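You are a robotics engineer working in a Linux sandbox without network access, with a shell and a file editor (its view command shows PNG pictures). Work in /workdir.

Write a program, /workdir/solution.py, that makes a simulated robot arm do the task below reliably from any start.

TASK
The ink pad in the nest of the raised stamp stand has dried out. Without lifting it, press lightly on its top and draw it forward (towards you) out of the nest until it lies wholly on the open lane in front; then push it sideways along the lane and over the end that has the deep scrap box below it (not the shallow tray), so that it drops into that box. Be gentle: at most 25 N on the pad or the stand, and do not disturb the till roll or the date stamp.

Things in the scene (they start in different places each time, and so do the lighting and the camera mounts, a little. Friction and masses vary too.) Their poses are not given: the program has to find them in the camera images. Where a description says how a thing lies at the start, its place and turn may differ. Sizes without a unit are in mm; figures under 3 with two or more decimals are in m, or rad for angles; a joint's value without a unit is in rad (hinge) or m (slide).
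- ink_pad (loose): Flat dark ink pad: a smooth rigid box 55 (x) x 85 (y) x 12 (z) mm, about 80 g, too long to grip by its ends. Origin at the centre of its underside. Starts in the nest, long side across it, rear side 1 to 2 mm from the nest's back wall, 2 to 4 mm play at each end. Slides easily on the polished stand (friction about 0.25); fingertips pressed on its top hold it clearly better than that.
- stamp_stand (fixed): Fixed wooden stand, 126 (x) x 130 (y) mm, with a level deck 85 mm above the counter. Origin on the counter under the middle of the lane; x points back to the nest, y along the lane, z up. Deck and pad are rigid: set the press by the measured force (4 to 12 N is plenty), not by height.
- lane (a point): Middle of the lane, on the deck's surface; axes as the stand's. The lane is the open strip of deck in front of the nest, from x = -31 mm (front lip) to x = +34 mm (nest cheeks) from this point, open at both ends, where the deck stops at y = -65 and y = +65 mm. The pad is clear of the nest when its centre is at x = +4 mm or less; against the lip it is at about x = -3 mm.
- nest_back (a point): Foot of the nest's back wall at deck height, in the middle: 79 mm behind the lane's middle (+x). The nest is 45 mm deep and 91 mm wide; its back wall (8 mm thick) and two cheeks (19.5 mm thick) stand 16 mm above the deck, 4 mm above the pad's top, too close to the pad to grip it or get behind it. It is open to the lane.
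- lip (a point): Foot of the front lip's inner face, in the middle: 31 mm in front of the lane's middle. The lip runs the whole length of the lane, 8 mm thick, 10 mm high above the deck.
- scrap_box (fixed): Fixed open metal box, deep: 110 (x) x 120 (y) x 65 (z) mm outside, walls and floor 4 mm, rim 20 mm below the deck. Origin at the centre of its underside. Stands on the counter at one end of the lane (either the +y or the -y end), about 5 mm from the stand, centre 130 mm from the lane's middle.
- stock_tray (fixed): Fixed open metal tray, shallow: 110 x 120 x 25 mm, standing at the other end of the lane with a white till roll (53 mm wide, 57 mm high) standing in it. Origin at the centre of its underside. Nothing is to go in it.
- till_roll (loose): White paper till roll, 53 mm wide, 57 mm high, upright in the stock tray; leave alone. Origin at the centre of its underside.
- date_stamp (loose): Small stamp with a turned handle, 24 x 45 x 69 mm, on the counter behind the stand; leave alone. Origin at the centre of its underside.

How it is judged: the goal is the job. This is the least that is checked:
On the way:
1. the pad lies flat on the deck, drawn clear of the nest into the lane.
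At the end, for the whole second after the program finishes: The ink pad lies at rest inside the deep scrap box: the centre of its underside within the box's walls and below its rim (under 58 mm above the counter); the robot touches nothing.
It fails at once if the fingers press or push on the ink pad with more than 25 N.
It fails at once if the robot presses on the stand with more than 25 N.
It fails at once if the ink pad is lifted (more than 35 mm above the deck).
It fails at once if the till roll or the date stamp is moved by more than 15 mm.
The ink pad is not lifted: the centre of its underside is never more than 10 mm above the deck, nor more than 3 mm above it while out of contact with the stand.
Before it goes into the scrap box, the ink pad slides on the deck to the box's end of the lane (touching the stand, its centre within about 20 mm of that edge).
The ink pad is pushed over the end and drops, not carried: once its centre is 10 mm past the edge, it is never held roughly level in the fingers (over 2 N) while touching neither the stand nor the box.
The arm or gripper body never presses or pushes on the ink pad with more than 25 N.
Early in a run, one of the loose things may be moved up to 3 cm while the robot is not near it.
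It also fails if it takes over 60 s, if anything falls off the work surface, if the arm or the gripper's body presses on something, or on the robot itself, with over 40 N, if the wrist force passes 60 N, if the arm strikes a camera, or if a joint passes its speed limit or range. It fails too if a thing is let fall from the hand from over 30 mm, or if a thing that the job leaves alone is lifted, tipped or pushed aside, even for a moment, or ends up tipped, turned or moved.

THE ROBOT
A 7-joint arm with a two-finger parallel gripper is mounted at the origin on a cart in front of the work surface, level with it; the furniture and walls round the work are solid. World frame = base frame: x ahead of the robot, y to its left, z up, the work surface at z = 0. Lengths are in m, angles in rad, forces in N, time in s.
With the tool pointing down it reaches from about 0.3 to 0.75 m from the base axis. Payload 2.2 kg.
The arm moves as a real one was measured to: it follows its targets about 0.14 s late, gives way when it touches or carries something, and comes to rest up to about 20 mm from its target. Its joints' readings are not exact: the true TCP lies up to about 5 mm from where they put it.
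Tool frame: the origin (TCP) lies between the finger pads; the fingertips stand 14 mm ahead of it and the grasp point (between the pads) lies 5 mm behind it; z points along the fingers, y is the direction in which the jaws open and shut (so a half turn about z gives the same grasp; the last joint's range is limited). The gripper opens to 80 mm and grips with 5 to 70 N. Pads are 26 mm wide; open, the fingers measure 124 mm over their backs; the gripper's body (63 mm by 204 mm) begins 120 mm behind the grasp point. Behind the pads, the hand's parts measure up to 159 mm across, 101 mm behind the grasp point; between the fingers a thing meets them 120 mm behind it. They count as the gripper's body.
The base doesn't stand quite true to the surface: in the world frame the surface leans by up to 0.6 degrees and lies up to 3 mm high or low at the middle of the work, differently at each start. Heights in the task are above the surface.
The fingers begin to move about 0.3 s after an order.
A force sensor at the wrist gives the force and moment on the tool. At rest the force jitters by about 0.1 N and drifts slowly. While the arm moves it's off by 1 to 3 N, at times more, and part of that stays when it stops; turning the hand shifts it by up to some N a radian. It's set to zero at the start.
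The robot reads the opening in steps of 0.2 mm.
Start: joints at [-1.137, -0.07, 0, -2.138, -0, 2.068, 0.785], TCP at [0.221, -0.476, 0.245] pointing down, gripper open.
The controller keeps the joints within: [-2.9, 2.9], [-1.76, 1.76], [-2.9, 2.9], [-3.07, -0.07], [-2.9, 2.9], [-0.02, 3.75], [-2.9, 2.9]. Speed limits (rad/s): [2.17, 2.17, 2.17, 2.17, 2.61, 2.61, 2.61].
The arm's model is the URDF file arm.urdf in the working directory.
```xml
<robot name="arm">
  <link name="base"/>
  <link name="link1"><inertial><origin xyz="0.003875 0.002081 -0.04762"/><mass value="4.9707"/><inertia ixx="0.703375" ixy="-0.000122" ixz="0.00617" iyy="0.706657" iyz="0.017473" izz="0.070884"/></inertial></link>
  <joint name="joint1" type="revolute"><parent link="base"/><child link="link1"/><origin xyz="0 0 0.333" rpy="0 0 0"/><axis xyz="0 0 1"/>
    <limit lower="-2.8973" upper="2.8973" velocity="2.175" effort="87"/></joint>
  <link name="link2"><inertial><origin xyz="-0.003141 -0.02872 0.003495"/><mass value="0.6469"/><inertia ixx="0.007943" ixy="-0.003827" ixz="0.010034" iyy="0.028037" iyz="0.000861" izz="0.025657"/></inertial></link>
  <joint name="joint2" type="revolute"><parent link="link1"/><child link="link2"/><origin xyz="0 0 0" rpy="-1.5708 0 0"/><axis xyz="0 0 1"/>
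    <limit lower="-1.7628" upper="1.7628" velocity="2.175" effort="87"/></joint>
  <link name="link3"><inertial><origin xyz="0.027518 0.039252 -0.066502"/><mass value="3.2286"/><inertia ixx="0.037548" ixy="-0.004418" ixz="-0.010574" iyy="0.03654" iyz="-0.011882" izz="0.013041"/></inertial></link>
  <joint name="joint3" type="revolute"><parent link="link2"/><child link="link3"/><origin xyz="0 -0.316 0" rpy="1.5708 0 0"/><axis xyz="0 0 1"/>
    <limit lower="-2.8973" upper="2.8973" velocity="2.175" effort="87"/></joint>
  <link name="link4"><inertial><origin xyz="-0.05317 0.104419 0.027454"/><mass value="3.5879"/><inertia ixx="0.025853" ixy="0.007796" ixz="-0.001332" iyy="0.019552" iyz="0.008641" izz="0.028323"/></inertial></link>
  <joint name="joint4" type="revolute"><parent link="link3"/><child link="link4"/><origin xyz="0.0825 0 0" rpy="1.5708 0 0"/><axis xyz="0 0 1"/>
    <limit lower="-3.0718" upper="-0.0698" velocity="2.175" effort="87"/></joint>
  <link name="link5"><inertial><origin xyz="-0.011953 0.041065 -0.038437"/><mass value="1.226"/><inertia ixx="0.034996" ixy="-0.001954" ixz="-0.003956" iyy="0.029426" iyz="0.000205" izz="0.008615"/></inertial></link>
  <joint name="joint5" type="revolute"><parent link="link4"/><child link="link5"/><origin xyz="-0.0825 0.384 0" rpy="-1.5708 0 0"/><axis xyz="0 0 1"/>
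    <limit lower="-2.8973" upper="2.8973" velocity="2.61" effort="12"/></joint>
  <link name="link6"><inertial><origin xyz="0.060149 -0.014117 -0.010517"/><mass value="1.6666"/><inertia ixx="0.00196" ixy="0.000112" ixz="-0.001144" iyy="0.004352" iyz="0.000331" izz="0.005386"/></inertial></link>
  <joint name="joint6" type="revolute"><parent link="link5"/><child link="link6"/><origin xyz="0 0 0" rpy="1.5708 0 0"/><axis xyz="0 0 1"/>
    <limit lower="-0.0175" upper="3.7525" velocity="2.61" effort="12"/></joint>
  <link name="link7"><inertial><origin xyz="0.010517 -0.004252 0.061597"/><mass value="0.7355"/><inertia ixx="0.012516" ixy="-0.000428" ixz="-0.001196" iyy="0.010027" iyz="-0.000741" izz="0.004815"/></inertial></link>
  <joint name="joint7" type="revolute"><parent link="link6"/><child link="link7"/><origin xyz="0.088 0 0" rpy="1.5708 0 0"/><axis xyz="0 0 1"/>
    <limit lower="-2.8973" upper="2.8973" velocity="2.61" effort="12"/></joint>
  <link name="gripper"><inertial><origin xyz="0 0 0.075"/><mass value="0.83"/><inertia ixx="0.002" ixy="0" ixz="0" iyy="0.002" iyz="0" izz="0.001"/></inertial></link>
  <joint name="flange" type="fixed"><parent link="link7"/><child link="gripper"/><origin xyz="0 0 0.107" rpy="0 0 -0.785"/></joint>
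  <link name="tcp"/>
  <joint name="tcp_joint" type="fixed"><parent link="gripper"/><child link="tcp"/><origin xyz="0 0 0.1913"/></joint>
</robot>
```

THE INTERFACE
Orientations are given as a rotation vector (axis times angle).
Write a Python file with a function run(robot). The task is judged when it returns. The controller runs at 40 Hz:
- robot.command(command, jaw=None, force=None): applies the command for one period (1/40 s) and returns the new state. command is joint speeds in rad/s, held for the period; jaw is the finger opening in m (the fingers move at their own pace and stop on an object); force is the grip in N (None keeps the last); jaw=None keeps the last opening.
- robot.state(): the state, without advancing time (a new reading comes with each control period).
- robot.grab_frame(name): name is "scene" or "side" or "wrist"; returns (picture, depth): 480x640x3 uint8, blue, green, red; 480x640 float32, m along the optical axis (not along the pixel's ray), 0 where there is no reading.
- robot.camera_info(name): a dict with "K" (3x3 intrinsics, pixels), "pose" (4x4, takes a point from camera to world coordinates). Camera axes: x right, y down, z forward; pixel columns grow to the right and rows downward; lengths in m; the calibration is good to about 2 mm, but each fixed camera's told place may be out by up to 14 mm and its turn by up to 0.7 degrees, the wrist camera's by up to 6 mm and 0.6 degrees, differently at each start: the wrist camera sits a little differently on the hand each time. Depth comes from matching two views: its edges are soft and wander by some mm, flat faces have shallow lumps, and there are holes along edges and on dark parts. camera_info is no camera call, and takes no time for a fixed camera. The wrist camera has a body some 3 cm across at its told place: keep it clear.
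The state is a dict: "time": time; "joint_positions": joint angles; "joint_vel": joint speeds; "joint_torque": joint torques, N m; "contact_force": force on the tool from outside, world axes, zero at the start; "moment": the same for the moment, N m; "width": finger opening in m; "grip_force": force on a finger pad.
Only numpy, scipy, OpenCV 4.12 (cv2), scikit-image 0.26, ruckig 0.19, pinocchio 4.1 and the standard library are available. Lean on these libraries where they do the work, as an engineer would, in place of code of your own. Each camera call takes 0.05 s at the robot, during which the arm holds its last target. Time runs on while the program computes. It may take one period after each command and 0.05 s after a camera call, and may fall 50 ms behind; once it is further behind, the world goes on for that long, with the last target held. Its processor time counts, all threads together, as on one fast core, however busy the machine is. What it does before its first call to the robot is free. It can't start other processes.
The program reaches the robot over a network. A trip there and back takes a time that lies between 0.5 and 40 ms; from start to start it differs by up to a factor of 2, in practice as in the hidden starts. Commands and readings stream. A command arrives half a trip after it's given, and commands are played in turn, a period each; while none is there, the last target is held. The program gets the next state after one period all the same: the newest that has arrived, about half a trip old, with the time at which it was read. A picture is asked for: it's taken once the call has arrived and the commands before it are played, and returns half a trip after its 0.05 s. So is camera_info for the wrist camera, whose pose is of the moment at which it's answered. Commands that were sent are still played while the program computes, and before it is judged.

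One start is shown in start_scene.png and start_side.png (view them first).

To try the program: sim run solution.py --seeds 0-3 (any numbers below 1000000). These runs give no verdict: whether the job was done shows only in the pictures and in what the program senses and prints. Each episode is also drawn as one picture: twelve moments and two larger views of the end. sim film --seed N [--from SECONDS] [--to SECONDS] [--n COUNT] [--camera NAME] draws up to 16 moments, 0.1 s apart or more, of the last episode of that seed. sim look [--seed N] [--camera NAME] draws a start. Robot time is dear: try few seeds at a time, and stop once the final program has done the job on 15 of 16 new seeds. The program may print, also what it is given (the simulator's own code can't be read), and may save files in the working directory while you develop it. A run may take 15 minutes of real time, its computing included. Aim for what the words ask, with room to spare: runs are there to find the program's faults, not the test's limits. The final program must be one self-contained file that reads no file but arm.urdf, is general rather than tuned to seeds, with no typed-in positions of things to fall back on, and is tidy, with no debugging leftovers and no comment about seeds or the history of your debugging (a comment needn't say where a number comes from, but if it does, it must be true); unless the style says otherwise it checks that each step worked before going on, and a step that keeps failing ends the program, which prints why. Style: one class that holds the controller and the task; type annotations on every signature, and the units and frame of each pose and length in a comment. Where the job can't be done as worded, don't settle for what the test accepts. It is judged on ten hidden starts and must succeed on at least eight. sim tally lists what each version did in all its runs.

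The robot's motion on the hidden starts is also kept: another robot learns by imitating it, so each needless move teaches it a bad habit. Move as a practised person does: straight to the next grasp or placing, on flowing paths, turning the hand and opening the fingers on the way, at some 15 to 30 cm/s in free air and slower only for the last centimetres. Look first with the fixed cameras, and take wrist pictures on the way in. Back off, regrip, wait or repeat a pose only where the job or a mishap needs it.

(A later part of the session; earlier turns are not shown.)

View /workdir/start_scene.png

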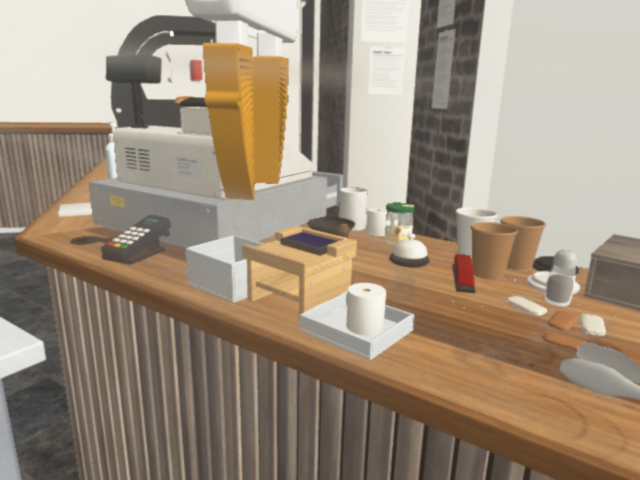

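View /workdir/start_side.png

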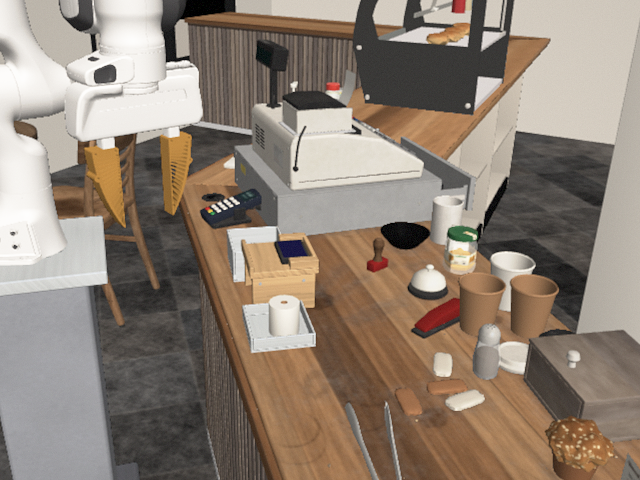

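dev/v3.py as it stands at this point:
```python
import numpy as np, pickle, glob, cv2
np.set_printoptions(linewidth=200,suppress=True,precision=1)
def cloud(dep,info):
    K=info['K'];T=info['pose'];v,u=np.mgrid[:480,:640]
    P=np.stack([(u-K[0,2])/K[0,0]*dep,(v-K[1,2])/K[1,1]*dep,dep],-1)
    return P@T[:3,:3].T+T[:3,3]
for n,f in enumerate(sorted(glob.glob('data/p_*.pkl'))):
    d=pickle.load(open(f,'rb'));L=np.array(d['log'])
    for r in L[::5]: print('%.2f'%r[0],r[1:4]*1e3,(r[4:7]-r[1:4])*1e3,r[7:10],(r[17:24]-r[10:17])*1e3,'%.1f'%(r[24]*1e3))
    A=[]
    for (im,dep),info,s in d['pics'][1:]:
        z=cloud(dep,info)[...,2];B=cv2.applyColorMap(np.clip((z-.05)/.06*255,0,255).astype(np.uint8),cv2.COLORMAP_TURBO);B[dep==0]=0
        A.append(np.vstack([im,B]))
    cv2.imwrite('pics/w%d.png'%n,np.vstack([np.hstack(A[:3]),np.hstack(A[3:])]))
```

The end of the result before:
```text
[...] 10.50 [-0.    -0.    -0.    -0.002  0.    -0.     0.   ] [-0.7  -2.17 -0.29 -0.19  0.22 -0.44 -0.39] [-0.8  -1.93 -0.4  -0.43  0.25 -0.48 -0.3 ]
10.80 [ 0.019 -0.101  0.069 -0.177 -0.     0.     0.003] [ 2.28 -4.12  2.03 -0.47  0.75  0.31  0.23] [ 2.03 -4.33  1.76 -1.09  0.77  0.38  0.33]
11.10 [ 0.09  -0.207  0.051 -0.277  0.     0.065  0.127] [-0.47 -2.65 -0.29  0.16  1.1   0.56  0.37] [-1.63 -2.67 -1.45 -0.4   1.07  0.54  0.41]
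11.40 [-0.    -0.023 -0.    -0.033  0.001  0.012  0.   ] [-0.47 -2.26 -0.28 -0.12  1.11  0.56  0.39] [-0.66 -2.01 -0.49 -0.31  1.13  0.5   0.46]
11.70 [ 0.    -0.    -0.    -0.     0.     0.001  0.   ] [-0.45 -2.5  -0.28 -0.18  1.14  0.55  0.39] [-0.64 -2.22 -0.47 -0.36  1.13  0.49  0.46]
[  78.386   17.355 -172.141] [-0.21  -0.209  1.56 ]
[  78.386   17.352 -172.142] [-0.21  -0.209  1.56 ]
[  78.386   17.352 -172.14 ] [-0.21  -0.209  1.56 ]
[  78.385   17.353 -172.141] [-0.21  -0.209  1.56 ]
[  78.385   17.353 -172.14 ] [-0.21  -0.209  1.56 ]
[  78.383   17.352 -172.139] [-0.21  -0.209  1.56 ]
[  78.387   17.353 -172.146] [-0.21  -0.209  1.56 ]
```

```bash
cd /workdir; cat > dev/ident2.py <<'E'
import numpy as np, pickle, glob, pinocchio as pin
from scipy.optimize import least_squares
from scipy.signal import savgol_filter
np.set_printoptions(linewidth=200,suppress=True,precision=3)
m=pin.buildModelFromUrdf('arm.urdf');D=m.createData();F=m.getFrameId('tcp')
for f in sorted(glob.glob('data/p_*.pkl')):
    d=pickle.load(open(f,'rb'));L=np.array(d['log'])
    qt=L[:,10:17];q=L[:,17:24];tau=L[:,28:35]
    qd=savgol_filter(q,5,2,deriv=1,delta=.025,axis=0);qdd=savgol_filter(q,9,2,deriv=2,delta=.025,axis=0)
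    vt=np.gradient(qt,axis=0)*40
    g=np.array([pin.computeGeneralizedGravity(m,D,x).copy() for x in q])
    Js=np.array([pin.computeFrameJacobian(m,D,x,F,pin.LOCAL_WORLD_ALIGNED).copy() for x in q])
    def res(x):
        J=Js.copy();J[:,:3]+=np.cross(J[:,3:].transpose(0,2,1),[0,0,x[18]]).transpose(0,2,1)
        K=np.diag(x[:7])+np.einsum('nij,i,nik->njk',J,np.repeat(x[7:9],3),J)
        B=np.diag(x[9:16])+np.einsum('nij,i,nik->njk',J,np.repeat(x[16:18],3),J)
        return (np.einsum('njk,nk->nj',K,qt-q-x[19]*vt)-np.einsum('njk,nk->nj',B,qd)+x[20:27]-(tau-g)).ravel()
    r=least_squares(res,np.r_[40,30,50,25,35,25,10,400,15,4,6,5,5,3,2,1,37,2,.19,.02,np.zeros(7)],loss='soft_l1',f_scale=.1,x_scale='jac')
    print(r.x,np.std(r.fun))
    ine=np.array([pin.rnea(m,D,a,b,c).copy() for a,b,c in zip(q,qd,qdd)])
    free=L[:,9]<2
    for j in range(7):
        k=free&(abs(qd[:,j])>.01);A=np.c_[np.sign(qd[k,j]),qd[k,j],qdd[k,j],np.ones(k.sum())]
        y=(tau-ine)[k,j]-r.x[20+j];c=np.linalg.lstsq(A,y)[0];print(j,c,np.std(A@c-y))
E
python3 dev/ident2.py
```

```text
[ 40.637  29.842  50.882  25.155  34.961  25.331   9.939 398.651  15.069   5.044   6.047   6.046   5.768   3.047   2.403   0.994  37.079   2.023   0.189   0.022  -0.282  -0.383  -0.206   0.066
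  -0.008   0.021  -0.074] 0.019056749101784946
0 [ 0.91  -1.071  0.138 -0.25 ] 0.08717685270442402
1 [ 1.384  0.154  0.354 -1.14 ] 0.14385224066563976
2 [ 0.255 -1.688 -0.046  0.255] 0.1309708798333609
3 [ 0.853 -0.049  0.179  0.533] 0.12215783921846851
4 [ 1.087 -0.061  0.032  0.041] 0.00781071855247785
5 [0.488 0.109 0.08  0.014] 0.01640204475289893
6 [ 0.394 -0.085  0.029  0.081] 0.011850330014276433
[ 41.486  29.636  52.3    25.061  34.702  24.938   9.683 397.93   15.381   5.335   5.97    5.992   5.688   2.952   2.285   0.938  37.082   2.075   0.192   0.021   0.218  -0.317   0.206   0.177
  -0.002   0.047  -0.075] 0.017819137213847452
0 [ 0.896 -1.093  0.217 -0.363] 0.08010898642007971
1 [ 1.403  0.179  0.362 -1.23 ] 0.10602968996551854
2 [ 0.253 -1.629 -0.038  0.253] 0.10253163495311912
3 [ 0.893 -0.056  0.193  0.536] 0.026284527041539805
4 [ 0.521 -0.126  0.022 -0.521] 0.007695349154399085
5 [0.487 0.142 0.069 0.009] 0.011918112762957393
6 [ 0.393 -0.083  0.029  0.078] 0.01065330332765815
```

```bash
cd /workdir; cat > solution.py <<'E'
"""Draw the ink pad out of its nest, then push it off the lane into the scrap box.

Units are m, rad, N and s unless a comment says otherwise.
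Frames: "world" is the robot's base frame. "stand" has its origin at the middle of
the lane on the deck's surface, x back to the nest, y along the lane and z up.
A "pose" is [x, y, z, yaw]. The hand always points down, so its pose is that of the
fingertips; at the stand's yaw the jaws lie along the lane and the wrist camera is
on the nest's side.
"""
from collections import deque
from typing import Any, Iterator, Optional

import cv2
import numpy as np
import pinocchio as pin
from scipy.interpolate import BPoly
from scipy.optimize import least_squares
from scipy.special import expit

Array = np.ndarray

# Stand frame, m.
DECK = (-0.039, 0.087, 0.065)  # front x, rear x, half length in y
LIP_X, LIP_HEIGHT = -0.031, 0.010  # inner face, top
CHEEK_X, NEST_BACK_X, NEST_HALF_Y, NEST_HEIGHT = 0.034, 0.079, 0.0455, 0.016
COUNTER_Z = -0.085
BOX_Y, BOX_HALF, BOX_RIM_Z = 0.130, np.array([0.055, 0.060]), -0.020
PAD_IN_NEST_X, PAD_CLEAR_X = 0.050, 0.004  # the pad's centre

# Pad frame, m.
PAD_HALF, PAD_HEIGHT = np.array([0.0275, 0.0425]), 0.012
FELT_SIZE = np.array([0.045, 0.075])  # the blue inlay in the pad's top

# Tool frame, m.
TIP_AHEAD, FLANGE_BEHIND = 0.014, 0.1913  # from the TCP along z
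TIP_HALF_THICKNESS = 0.005  # of the shut fingers in y, where they meet the pad's end

# The arm's servo, as a spring and damper in the joints and another at the flange.
JOINT_STIFFNESS = np.array([40.0, 30.0, 50.0, 25.0, 35.0, 25.0, 10.0])  # N m/rad
JOINT_DAMPING = np.array([5.0, 6.0, 6.0, 5.7, 3.0, 2.3, 1.0])  # N m s/rad
FLANGE_STIFFNESS = np.repeat([400.0, 15.0], 3)  # N/m, N m/rad
FLANGE_DAMPING = np.repeat([37.0, 2.0], 3)  # N s/m, N m s/rad
FRICTION_FORWARD = np.array([0.6, 0.2, 0.5, 1.35, 1.0, 0.47, 0.45])  # N m
FRICTION_BACKWARD = -np.array([0.7, 2.35, 0.5, 0.3, 1.0, 0.46, 0.3])  # N m
MAX_JOINT_SPEED = 1.6  # rad/s, commanded
PERIOD = 1 / 40  # s

PRESS = 6.0  # N on the pad's top
BUMP = 10.0  # N, a change of wrist force that stops a move
HOVER = 0.012  # m, fingertips above the pad's top
PUSH_HEIGHT = 0.005  # m, fingertips above the deck
RUN_UP = 0.011  # m, gap between the fingers and the pad's end before the push
TOUCH_SPEED, PUSH_SPEED = 0.025, 0.17  # m/s
TRIES = 3
REST = (0.0, 0.0, 0.0)  # m/s


class InkPadJob:
    """The arm's controller, the perception and the steps of the task."""

    def __init__(self, robot: Any) -> None:
        cv2.setNumThreads(1)
        self.robot = robot
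        self.model = pin.buildModelFromUrdf("arm.urdf")
        self.data = self.model.createData()
        self.tcp = self.model.getFrameId("tcp")

        self.state = robot.state()
        self.q_ref = np.array(self.state["joint_positions"])  # rad, where to be
        self.q_sent = self.q_ref.copy()  # rad, the servo's target
        self.q_past = deque([self.q_ref] * 3, maxlen=3)  # rad, references on their way
        self.trim = np.zeros(7)  # rad, integral of the tracking error
        self.trim_pause = 0  # periods
        self.friction = np.zeros(7)  # N m, fed forward
        self.forces = deque([np.zeros(3)] * 4, maxlen=4)  # N, world, latest readings
        tool = self.tool_frame(self.q_ref)
        # Reference for the hand: its world pose, velocity and acceleration.
        self.ref = np.zeros((3, 4))
        self.ref[0] = [*self.fingertips(), np.arctan2(tool[1, 0], tool[0, 0])]

        wrist = robot.camera_info("wrist")
        self.wrist_k = wrist["K"]  # pixels
        self.wrist_mount = np.linalg.inv(tool) @ wrist["pose"]  # camera to tool, m

        self.stand = np.zeros(4)  # world pose of the stand frame
        self.pad = np.zeros(4)  # stand pose of the centre of the pad's top
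        self.side = 0  # sign of the scrap box's y in the stand frame
        self.felt_deck_z: Optional[float] = None  # m, world, deck height by touch

    # Geometry

    def tool_frame(self, q: Array) -> Array:
        """Tool to world (4x4, m) at joint angles q (rad)."""
        pin.framesForwardKinematics(self.model, self.data, q)
        return self.data.oMf[self.tcp].homogeneous

    def fingertips(self) -> Array:
        """Measured position of the fingertips (m, world)."""
        return (self.tool_frame(self.state["joint_positions"]) @ [0, 0, TIP_AHEAD, 1])[:3]

    def jacobian(self, q: Array, ahead: float) -> Array:
        """Jacobian (world axes) of the point `ahead` m along the tool's z from the TCP."""
        arm = self.tool_frame(q)[:3, 2] * ahead
        jac = pin.computeFrameJacobian(self.model, self.data, q, self.tcp, pin.LOCAL_WORLD_ALIGNED)
        jac[:3] -= pin.skew(arm) @ jac[3:]
        return jac

    @staticmethod
    def turn(yaw: float) -> Array:
        """Rotation (3x3) by yaw (rad) about z."""
        return pin.rpy.rpyToMatrix(0.0, 0.0, float(yaw))

    def in_frame(self, points: Array, frame: Array) -> Array:
        """World points (m) in the frame with the given world pose."""
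        return (points - frame[:3]) @ self.turn(frame[3])

    # Control

    def step(self, ref: Array, press: float = 0.0) -> None:
        """Track ref (world pose, velocity, acceleration) for a period, pressing down (N)."""
        self.ref = ref
        jac = self.jacobian(self.q_ref, TIP_AHEAD)
        inverse = np.linalg.pinv(jac)
        tool = self.tool_frame(self.q_ref)
        facing = self.turn(ref[0, 3]) @ np.diag([1.0, -1.0, -1.0])
        miss = np.r_[ref[0, :3] - (tool @ [0, 0, TIP_AHEAD, 1])[:3], pin.log3(facing @ tool[:3, :3].T)]
        self.q_ref = self.q_ref + inverse @ miss
        speed, accel = ref[1:] @ inverse[:, [0, 1, 2, 5]].T

        error = self.q_past[0] - self.state["joint_positions"]
        self.q_past.append(self.q_ref)
        if press:  # the pad sets the height
            error -= inverse[:, 2] * (jac[2] @ error)
        if self.trim_pause:
            self.trim_pause -= 1
        else:
            self.trim = np.clip(self.trim + 3.0 * PERIOD * error, -0.04, 0.04)

        # Lead the target by as much as the servo's spring needs to supply the torque.
        sliding = np.where(speed > 0, FRICTION_FORWARD, FRICTION_BACKWARD)
        self.friction += (sliding - self.friction) * np.minimum(np.abs(speed) / 0.04, 0.4)
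        flange = self.jacobian(self.q_ref, -FLANGE_BEHIND)
        stiffness = np.diag(JOINT_STIFFNESS) + flange.T * FLANGE_STIFFNESS @ flange
        damping = np.diag(JOINT_DAMPING) + flange.T * FLANGE_DAMPING @ flange
        inertia = pin.crba(self.model, self.data, self.q_ref)
        torque = inertia @ accel + damping @ speed + self.friction - jac[2] * press
        target = self.q_ref + self.trim + np.linalg.solve(stiffness, torque)

        command = (target - self.q_sent) / PERIOD
        command /= max(1.0, np.abs(command).max() / MAX_JOINT_SPEED)
        self.q_sent = self.q_sent + command * PERIOD
        self.state = self.robot.command(command, jaw=0.001, force=10.0)
        self.forces.append(np.array(self.state["contact_force"]))

    def force(self, readings: int) -> Array:
        """Wrist force (N, world), averaged over the latest readings."""
        return np.mean(list(self.forces)[-readings:], axis=0)

    def path(self, to: Array, velocity: Array, duration: float) -> Iterator[Array]:
        """References from the present one to `to` (m, stand), passed at velocity (m/s, stand)."""
        axes = self.turn(self.stand[3])
        pose = np.r_[self.stand[:3] + axes @ to, self.stand[3]]
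        rate = np.r_[axes @ velocity, 0.0]
        steps = max(1, round(duration / PERIOD))
        span = steps * PERIOD
        p, v, a = self.ref * [[1.0], [span / 5], [span**2 / 20]]
        w = rate * span / 5
        knots = np.array([p, p + v, p + 2 * v + a, pose - 2 * w, pose - w, pose])
        quintic = BPoly(knots[:, None], [0.0, span])
        times = np.linspace(PERIOD, span, steps)
        return iter(np.stack([quintic(times, order) for order in range(3)], axis=1))

    def move(self, to: Array, velocity: Array, duration: float, limit: float = BUMP) -> bool:
        """Follow a path (see there); stop and return False if the force changes by limit (N)."""
        before = self.force(4)
        for ref in self.path(to, velocity, duration):
            self.step(ref)
            if np.linalg.norm(self.force(2) - before) > limit:
                self.halt()
                return False
        return True

    def travel(self, to: Array, velocity: Array, duration: float) -> None:
        """Follow a path (see there) that should lie in free air."""
        if not self.move(to, velocity, duration):
            raise RuntimeError("the hand met something in what should be free air")

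    def halt(self) -> None:
        """Drop the reference onto where the fingertips are, at rest."""
        ref = np.zeros((3, 4))
        ref[0] = [*self.fingertips(), self.ref[0, 3]]
        self.trim_pause = 4
        self.step(ref)

    def here(self) -> Array:
        """The reference position of the fingertips (m, stand)."""
        return self.in_frame(self.ref[0, :3], self.stand)

    def time_to(self, to: Array, speed: float, least: float) -> float:
        """Time (s, no less than `least`) to reach `to` (m, stand) at a mean speed (m/s)."""
        return max(least, float(np.linalg.norm(to - self.here())) / speed)

    # Perception

    @staticmethod
    def rays(k: Array, camera: Array, rows: Array, cols: Array) -> Array:
        """World rays of unit depth through pixels; camera is camera to world (4x4, m)."""
        return np.c_[cols, rows, np.ones(len(rows))] @ (camera[:3, :3] @ np.linalg.inv(k)).T

    def find_felt(self, picture: Array, depth: Array, k: Array, camera: Array) -> Optional[Array]:
        """World pose of the pad's top, then the felt's seen size (m); None if not on a deck."""
        blue, green, red = cv2.split(picture)
        mask = (cv2.subtract(blue, green) > 25) & (cv2.subtract(blue, red) > 10)
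        count, labels, stats, _ = cv2.connectedComponentsWithStats(mask.astype(np.uint8))
        for label in 1 + np.argsort(-stats[1:count, cv2.CC_STAT_AREA])[:6]:
            left, top, width, height = stats[label, :4]
            rows, cols = np.nonzero(labels[top:top + height, left:left + width] == label)
            rows, cols = rows + top, cols + left
            ranges = depth[rows, cols]
            if np.count_nonzero(ranges) < 40:
                continue
            rays = self.rays(k, camera, rows, cols)
            rise = np.median((rays[:, 2] * ranges)[ranges > 0])
            if abs(camera[2, 3] + rise + COUNTER_Z - PAD_HEIGHT) > 0.035:
                continue
            flat = camera[:2, 3] + rays[:, :2] * rise / rays[:, 2:]
            centre, size, degrees = cv2.minAreaRect(flat.astype(np.float32))
            # The short axis, pointing away from the robot.
            yaw = (np.radians(degrees) + np.pi / 2 * (size[0] > size[1]) + np.pi / 2) % np.pi - np.pi / 2
            if np.abs(np.sort(size) - FELT_SIZE).max() < 0.025:
                return np.r_[centre, camera[2, 3] + rise, yaw, np.sort(size)]
        return None

    def wrist_view(self) -> tuple[Array, Array, Array]:
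        """Take a wrist picture: picture, depth (m), camera to world (4x4, m)."""
        picture, depth = self.robot.grab_frame("wrist")
        before = self.state
        self.trim_pause = 8  # the arm runs on towards its held target meanwhile
        q = before["joint_positions"] + before["joint_vel"] * PERIOD
        return picture, depth, self.tool_frame(q) @ self.wrist_mount

    def wrist_cloud(self, depth: Array, camera: Array) -> Array:
        """World points (m) of a wrist depth image round the stand, without the fingers."""
        rows, cols = np.nonzero(depth[::3, ::3])
        rows, cols = 3 * rows, 3 * cols
        points = camera[:3, 3] + self.rays(self.wrist_k, camera, rows, cols) * depth[rows, cols, None]
        points = points[np.all(np.abs(self.in_frame(points, self.stand)) < [0.13, 0.24, 0.12], axis=1)]
        to_tool = self.wrist_mount @ np.linalg.inv(camera)
        return points[points @ to_tool[2, :3] + to_tool[2, 3] > TIP_AHEAD + 0.012]

    @staticmethod
    def stand_relief(points: Array, blur: float) -> Array:
        """Height of the stand (m, stand) under points (m, stand), its edges blurred (m)."""
        x, y = points[:, 0], np.abs(points[:, 1])
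        deck = expit((x - DECK[0]) / blur) * expit((DECK[1] - x) / blur) * expit((DECK[2] - y) / blur)
        hollow = expit((NEST_BACK_X - x) / blur) * expit((NEST_HALF_Y - y) / blur)
        top = LIP_HEIGHT * expit((LIP_X - x) / blur) + NEST_HEIGHT * expit((x - CHEEK_X) / blur) * (1 - hollow)
        return deck * top - (1 - deck) * NEST_HEIGHT

    def fit_stand(self, points: Array, pad: Array) -> Optional[Array]:
        """World pose of the stand from world points (m), given the pad's world pose."""
        guess = np.r_[self.stand[:2], pad[2] - PAD_HEIGHT, self.stand[3]]
        near = np.all(np.abs(self.in_frame(points, guess)[:, :2] - [0.024, 0]) < 0.1, axis=1)
        on_pad = np.all(np.abs(self.in_frame(points, pad)[:, :2]) < PAD_HALF + 0.004, axis=1)
        points = points[near & ~on_pad]
        if len(points) < 500:
            return None

        def misfit(pose: Array, cloud: Array, blur: float) -> Array:
            local = self.in_frame(cloud, pose)
            return np.maximum(local[:, 2], -NEST_HEIGHT) - self.stand_relief(local, blur)

        for blur, stride in ((0.006, 4), (0.001, 1)):
            fit = least_squares(misfit, guess, args=(points[::stride], blur), loss="soft_l1",
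                                f_scale=0.003, x_scale=[1, 1, 1, 15], ftol=1e-3, max_nfev=12)
            guess = fit.x
        on_stand = self.in_frame(points, guess)[:, 2] > -0.008
        if on_stand.sum() < 200 or np.mean(np.abs(fit.fun[on_stand]) < 0.004) < 0.7:
            return None
        return guess

    def find_box(self, points: Array) -> int:
        """Sign of y (stand) at which world points (m) show the deep box's rim; 0 if unclear."""
        local = self.in_frame(points, self.stand)
        rim = local[np.abs(local[:, 2] - BOX_RIM_Z + 0.008) < 0.015]
        seen = []
        for side in (-1, 1):
            offset = rim[:, :2] * [1, side] - [0, BOX_Y]
            on_wall = (np.abs((np.abs(offset) - BOX_HALF).max(axis=1) + 0.002) < 0.007) & (offset[:, 1] > -0.04)
            bearings = np.arctan2(*offset[on_wall].T)
            seen.append(len(np.unique(np.round(np.degrees(bearings) / 10))))
        if max(seen) < max(10, 1.5 * min(seen)):
            return 0
        return 1 if seen[1] > seen[0] else -1

    def locate(self, picture: Array, depth: Array, camera: Array) -> bool:
        """Update stand, pad and the box's side from a wrist view; False if it doesn't show them."""
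        pad = self.find_felt(picture, depth, self.wrist_k, camera)
        if pad is None or np.abs(pad[4:] - FELT_SIZE).max() > 0.008:
            return False
        points = self.wrist_cloud(depth, camera)
        stand = self.fit_stand(points, pad[:4])
        if stand is None:
            return False
        self.pad = np.r_[self.in_frame(pad[:3], stand), pad[3] - stand[3]]
        if self.felt_deck_z is not None:
            stand[2] = self.felt_deck_z
        self.stand = stand
        self.side = self.side or self.find_box(points)
        return self.side != 0

    def pad_in_box(self, depth: Array, camera: Array) -> bool:
        """Whether a wrist view shows something lying in the scrap box and nothing on its rim."""
        local = self.in_frame(self.wrist_cloud(depth, camera), self.stand)
        inside = np.all(np.abs(local[:, :2] - [0, self.side * BOX_Y]) < BOX_HALF - 0.012, axis=1)
        heights = local[inside, 2]
        raised = heights[heights > np.percentile(heights, 10) + 0.008] if len(heights) else heights
        return len(raised) > 40 and np.median(raised) < BOX_RIM_Z

    # The task

    def survey(self) -> None:
        """Place the stand roughly, from the pad as the fixed cameras see it."""
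        for _ in range(TRIES):
            found = []
            for name in ("side", "scene"):
                info = self.robot.camera_info(name)
                pad = self.find_felt(*self.robot.grab_frame(name), info["K"], info["pose"])
                if pad is not None:
                    found.append(pad)
            if found:
                x, y, _, yaw = np.mean(found, axis=0)[:4]
                self.stand = np.r_[[x, y, -COUNTER_Z] - self.turn(yaw) @ [PAD_IN_NEST_X, 0, 0], yaw]
                return
        raise RuntimeError("neither fixed camera shows the ink pad")

    def look(self) -> None:
        """Locate the stand and the pad; if the view won't do, try others from in front."""
        for shift in (0.0, 0.02, -0.02):
            if self.locate(*self.wrist_view()):
                return
            self.travel(np.array([-0.05, shift, 0.09]), REST, 1.0)
        if not self.locate(*self.wrist_view()):
            raise RuntimeError("the wrist camera doesn't show the pad on the stand beside a deep box")

    def approach(self) -> None:
        """Swing in over the front of the stand and look at it in passing."""
        view = np.array([-0.04, 0.0, 0.09])  # m, stand
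        self.travel(view, (0.12, 0.0, -0.04), self.time_to(view, 0.19, 1.2))
        self.look()

    def touch_pad(self) -> Array:
        """Set the fingertips on the pad's top; returns the wrist force in free air (N, world)."""
        above = np.array([*self.pad[:2], PAD_HEIGHT + HOVER])  # m, stand
        down = np.array([0.0, 0.0, -TOUCH_SPEED])
        self.travel(above, down, self.time_to(above, 0.12, 0.7))
        free = self.force(4)
        for ref in self.path(above + down * 1.1, down, 1.1):
            self.step(ref)
            if self.force(1)[2] - free[2] > 3.0:
                self.halt()
                return free
        raise RuntimeError("the fingers felt nothing where the pad's top should be")

    def draw_pad(self) -> None:
        """Press on the pad and draw it forward to the lip."""
        free = self.touch_pad()
        start = self.in_frame(self.fingertips(), self.stand)
        end = start + [LIP_X + PAD_HALF[0] - self.pad[0], -self.pad[1], 0.0]
        press, heights = PRESS, []
        for ref in self.path(end, REST, self.time_to(end, 0.045, 0.6)):
            self.step(ref, press)
            load = self.force(2) - free
            press = float(np.clip(press + 4.0 * PERIOD * (PRESS - load[2]), 1.0, 2 * PRESS))
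            if load[2] > PRESS / 2:
                heights.append(self.fingertips()[2])
            if np.linalg.norm(load) > PRESS + BUMP:
                break
        if heights:
            self.stand[2] = self.felt_deck_z = float(np.median(heights[-10:])) - PAD_HEIGHT
        self.pad[:2] += (self.in_frame(self.fingertips(), self.stand) - start)[:2]
        self.halt()

    def behind_pad(self, height: float) -> Array:
        """The point (m, stand) off the pad's end away from the box, at height (m) over the deck."""
        reach = PAD_HALF[1] + TIP_HALF_THICKNESS + RUN_UP
        return np.array([self.pad[0] + 0.001, self.pad[1] - self.side * reach, height])

    def hop_behind_pad(self) -> None:
        """Lift off and pass over the pad's end, where the wrist camera sees all of it."""
        x, y, z = self.here()
        self.travel(np.array([x, y - self.side * 0.002, max(z, PAD_HEIGHT) + 0.007]),
                    (0.0, -self.side * 0.03, 0.05), 0.3)
        above = self.behind_pad(PAD_HEIGHT + HOVER)
        self.travel(above, (0.0, 0.0, -0.025), self.time_to(above, 0.1, 0.6))
        self.look()

    def pad_is_clear(self) -> bool:
        """Whether the pad lies flat in the lane with its corners in front of the cheeks."""
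        rear = self.pad[0] + PAD_HALF[1] * abs(np.sin(self.pad[3]))
        return rear < PAD_CLEAR_X and abs(self.pad[2] - PAD_HEIGHT) < 0.004

    def push_pad(self) -> None:
        """Come down behind the pad, push it over the end of the lane and rise clear."""
        above = self.behind_pad(PAD_HEIGHT + HOVER)
        if np.linalg.norm(above - self.here()) > RUN_UP / 2:
            self.travel(above, REST, self.time_to(above, 0.12, 0.4))
        along = np.array([0.0, self.side, 0.0])
        start = self.behind_pad(PUSH_HEIGHT) + along * 0.002
        # The pad tips once its centre is over the edge.
        tipping = np.array([start[0], self.side * (DECK[2] - PAD_HALF[1] + 0.005), PUSH_HEIGHT])
        run = max(0.01, (tipping - start) @ along)
        speed = min(PUSH_SPEED, 2.5 * run)
        if (self.move(start, along * 0.02, 0.5, limit=5.0)
                and self.move(start + along * run, along * speed, 2 * run / (0.02 + speed))):
            self.move(self.here() + along * 0.022 + [0, 0, 0.008], (0.0, 0.0, 0.08), 0.3)
        self.travel(self.here() + [0.0, 0.0, 0.05], REST, 0.6)

    def perform(self) -> None:
        """The whole task; raises RuntimeError when a step keeps failing."""
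        self.survey()
        self.approach()
        for _ in range(TRIES):
            for _ in range(TRIES):
                if self.felt_deck_z is not None and self.pad_is_clear():
                    break
                self.draw_pad()
                self.hop_behind_pad()
            if not self.pad_is_clear():
                raise RuntimeError("the pad won't come clear of the nest")
            self.push_pad()
            _, depth, camera = self.wrist_view()
            if self.pad_in_box(depth, camera):
                return
            self.look()
        raise RuntimeError("the pad won't go over the end of the lane into the box")


def run(robot: Any) -> None:
    """Do the task and say how it ended."""
    try:
        InkPadJob(robot).perform()
        print("Done: the ink pad is in the scrap box.")
    except RuntimeError as reason:
        print(f"Stopped: {reason}.")
E
cat > dev/wrap.txt <<'E'

# ---- dev logging
import pickle, time
class Spy(InkPadJob):
    def __init__(s,r):
        s.log=[];s.views=[];s.phase='';super().__init__(r)
    def step(s,ref,press=0.0):
        super().step(ref,press)
        s.log.append((s.phase,s.state,ref.copy(),s.fingertips(),press,s.q_ref,s.q_sent,s.trim.copy(),s.stand.copy()))
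    def wrist_view(s):
        v=super().wrist_view();s.views.append((v,s.stand.copy(),len(s.log),s.side));return v
    def locate(s,*a):
        t=time.process_time();old=s.stand.copy();r=super().locate(*a)
        print('locate',r,'t=%.2f'%s.state['time'],'stand',(s.stand*[1e3,1e3,1e3,57.3]).round(1),'d',((s.stand-old)*[1e3,1e3,1e3,57.3]).round(1),'pad',(s.pad*[1e3,1e3,1e3,57.3]).round(1),s.side,'%.0fms'%((time.process_time()-t)*1e3));return r
    def move(s,*a,**k):
        r=super().move(*a,**k)
        if not r: print('BUMP',s.phase,s.state['time'])
        return r
for _n in ('approach','touch_pad','draw_pad','hop_behind_pad','push_pad'):
    def _mk(n):
        def f(s,*a):
            o=s.phase;s.phase=n;r=getattr(InkPadJob,n)(s,*a);s.phase=o;return r
        return f
    setattr(Spy,_n,_mk(_n))
def run(robot):
    j=Spy(robot)
    try:
        j.perform();print('Done')
    except RuntimeError as e: print('Stopped',e)
    for _ in range(30): robot.command(np.zeros(7))
    fin=robot.grab_frame('wrist')
    n='/workdir/data/r_%d.pkl'%time.time_ns();print(n[-12:-4])
    pickle.dump(dict(log=j.log,views=j.views,fin=fin,K=j.wrist_k,mount=j.wrist_mount),open(n,'wb'))
E
cat > dev/off.py <<'E'
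import sys;sys.path.insert(0,'.')
import numpy as np,pickle,glob,time
from solution import *
np.set_printoptions(linewidth=200,suppress=True,precision=1)
U=np.array([1e3,1e3,1e3,57.3])
class R:
    def __init__(s,d):s.d=d
    def state(s):return s.d['state']
    def camera_info(s,n):return s.d[n][1]
    def grab_frame(s,n):return s.d[n][0]
gs=sorted(glob.glob('data/g_*'));st=[]
for f in gs:
    j=InkPadJob(R(pickle.load(open(f,'rb'))));t=time.time();j.survey();print(j.stand*U,time.time()-t);st.append(j.stand)
for f,s0 in zip(sorted(glob.glob('data/p_*')),(st[3],st[4])):
    for (im,dep),info,s in pickle.load(open(f,'rb'))['pics'][1:]:
        j.stand=s0.copy();j.side=0;t=time.time();r=j.locate(im,dep,info['pose']);t=time.time()-t
        p=j.find_felt(im,dep,j.wrist_k,info['pose'])
        print(r,j.stand*U,j.pad*U,j.side,None if p is None else p[4:]*1e3,'%.3f'%t,j.pad_in_box(dep,info['pose']))
E
python3 dev/off.py
```

```text
[ 475.9 -286.5   85.    11.3] 0.009295463562011719
[ 464.  -356.6   85.   -13.8] 0.004652261734008789
[ 477.7 -338.2   85.   -11.6] 0.0027866363525390625
[ 445.2 -336.6   85.     2.3] 0.0027735233306884766
[ 489.5 -402.9   85.    -5.5] 0.0027496814727783203
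[ 482.8 -406.4   85.    -9.8] 0.0027055740356445312
True [ 442.6 -345.6   86.2    2.7] [49.8  0.4 12.7 -0.4] -1 [43.8 72. ] 0.027 False
True [ 442.7 -346.    87.5    2.6] [49.8  0.6 11.8 -0.2] -1 [43.8 72. ] 0.017 False
False [ 445.2 -336.6   85.     2.3] [49.8  0.6 11.8 -0.2] 0 [43.5 72. ] 0.008 False
False [ 445.2 -336.6   85.     2.3] [49.8  0.6 11.8 -0.2] 0 [43.8 72. ] 0.011 False
True [ 442.6 -345.8   86.7    2.6] [13.3 -2.9 12.2  0.8] -1 [43.7 71.9] 0.026 False
True [ 442.9 -345.8   86.4    2.7] [13.5 -3.  12.3  0.8] -1 [43.8 72. ] 0.021 False
True [ 495.4 -399.3   86.9   -9.6] [49.9 -0.2 12.2  0.1] -1 [43.4 71.4] 0.016 False
True [ 495.2 -399.7   87.8   -9.6] [50.3 -0.4 11.5  0. ] -1 [43.5 71.4] 0.017 False
False [ 473.1 -368.5   87.5  -46.3] [78.5 24.3 11.7 36.9] 0 [43.6 71.5] 0.014 False
True [ 495.3 -398.8   86.1   -9.4] [18.3 -5.  13.1  7. ] -1 [43.5 71.3] 0.024 False
True [ 495.6 -399.4   86.8   -9.4] [17.8 -4.6 12.5  7.2] -1 [43.4 71.2] 0.021 False
True [ 496.1 -398.9   86.9   -9.6] [18.  -4.7 12.4  7.5] -1 [43.3 71. ] 0.024 False
```

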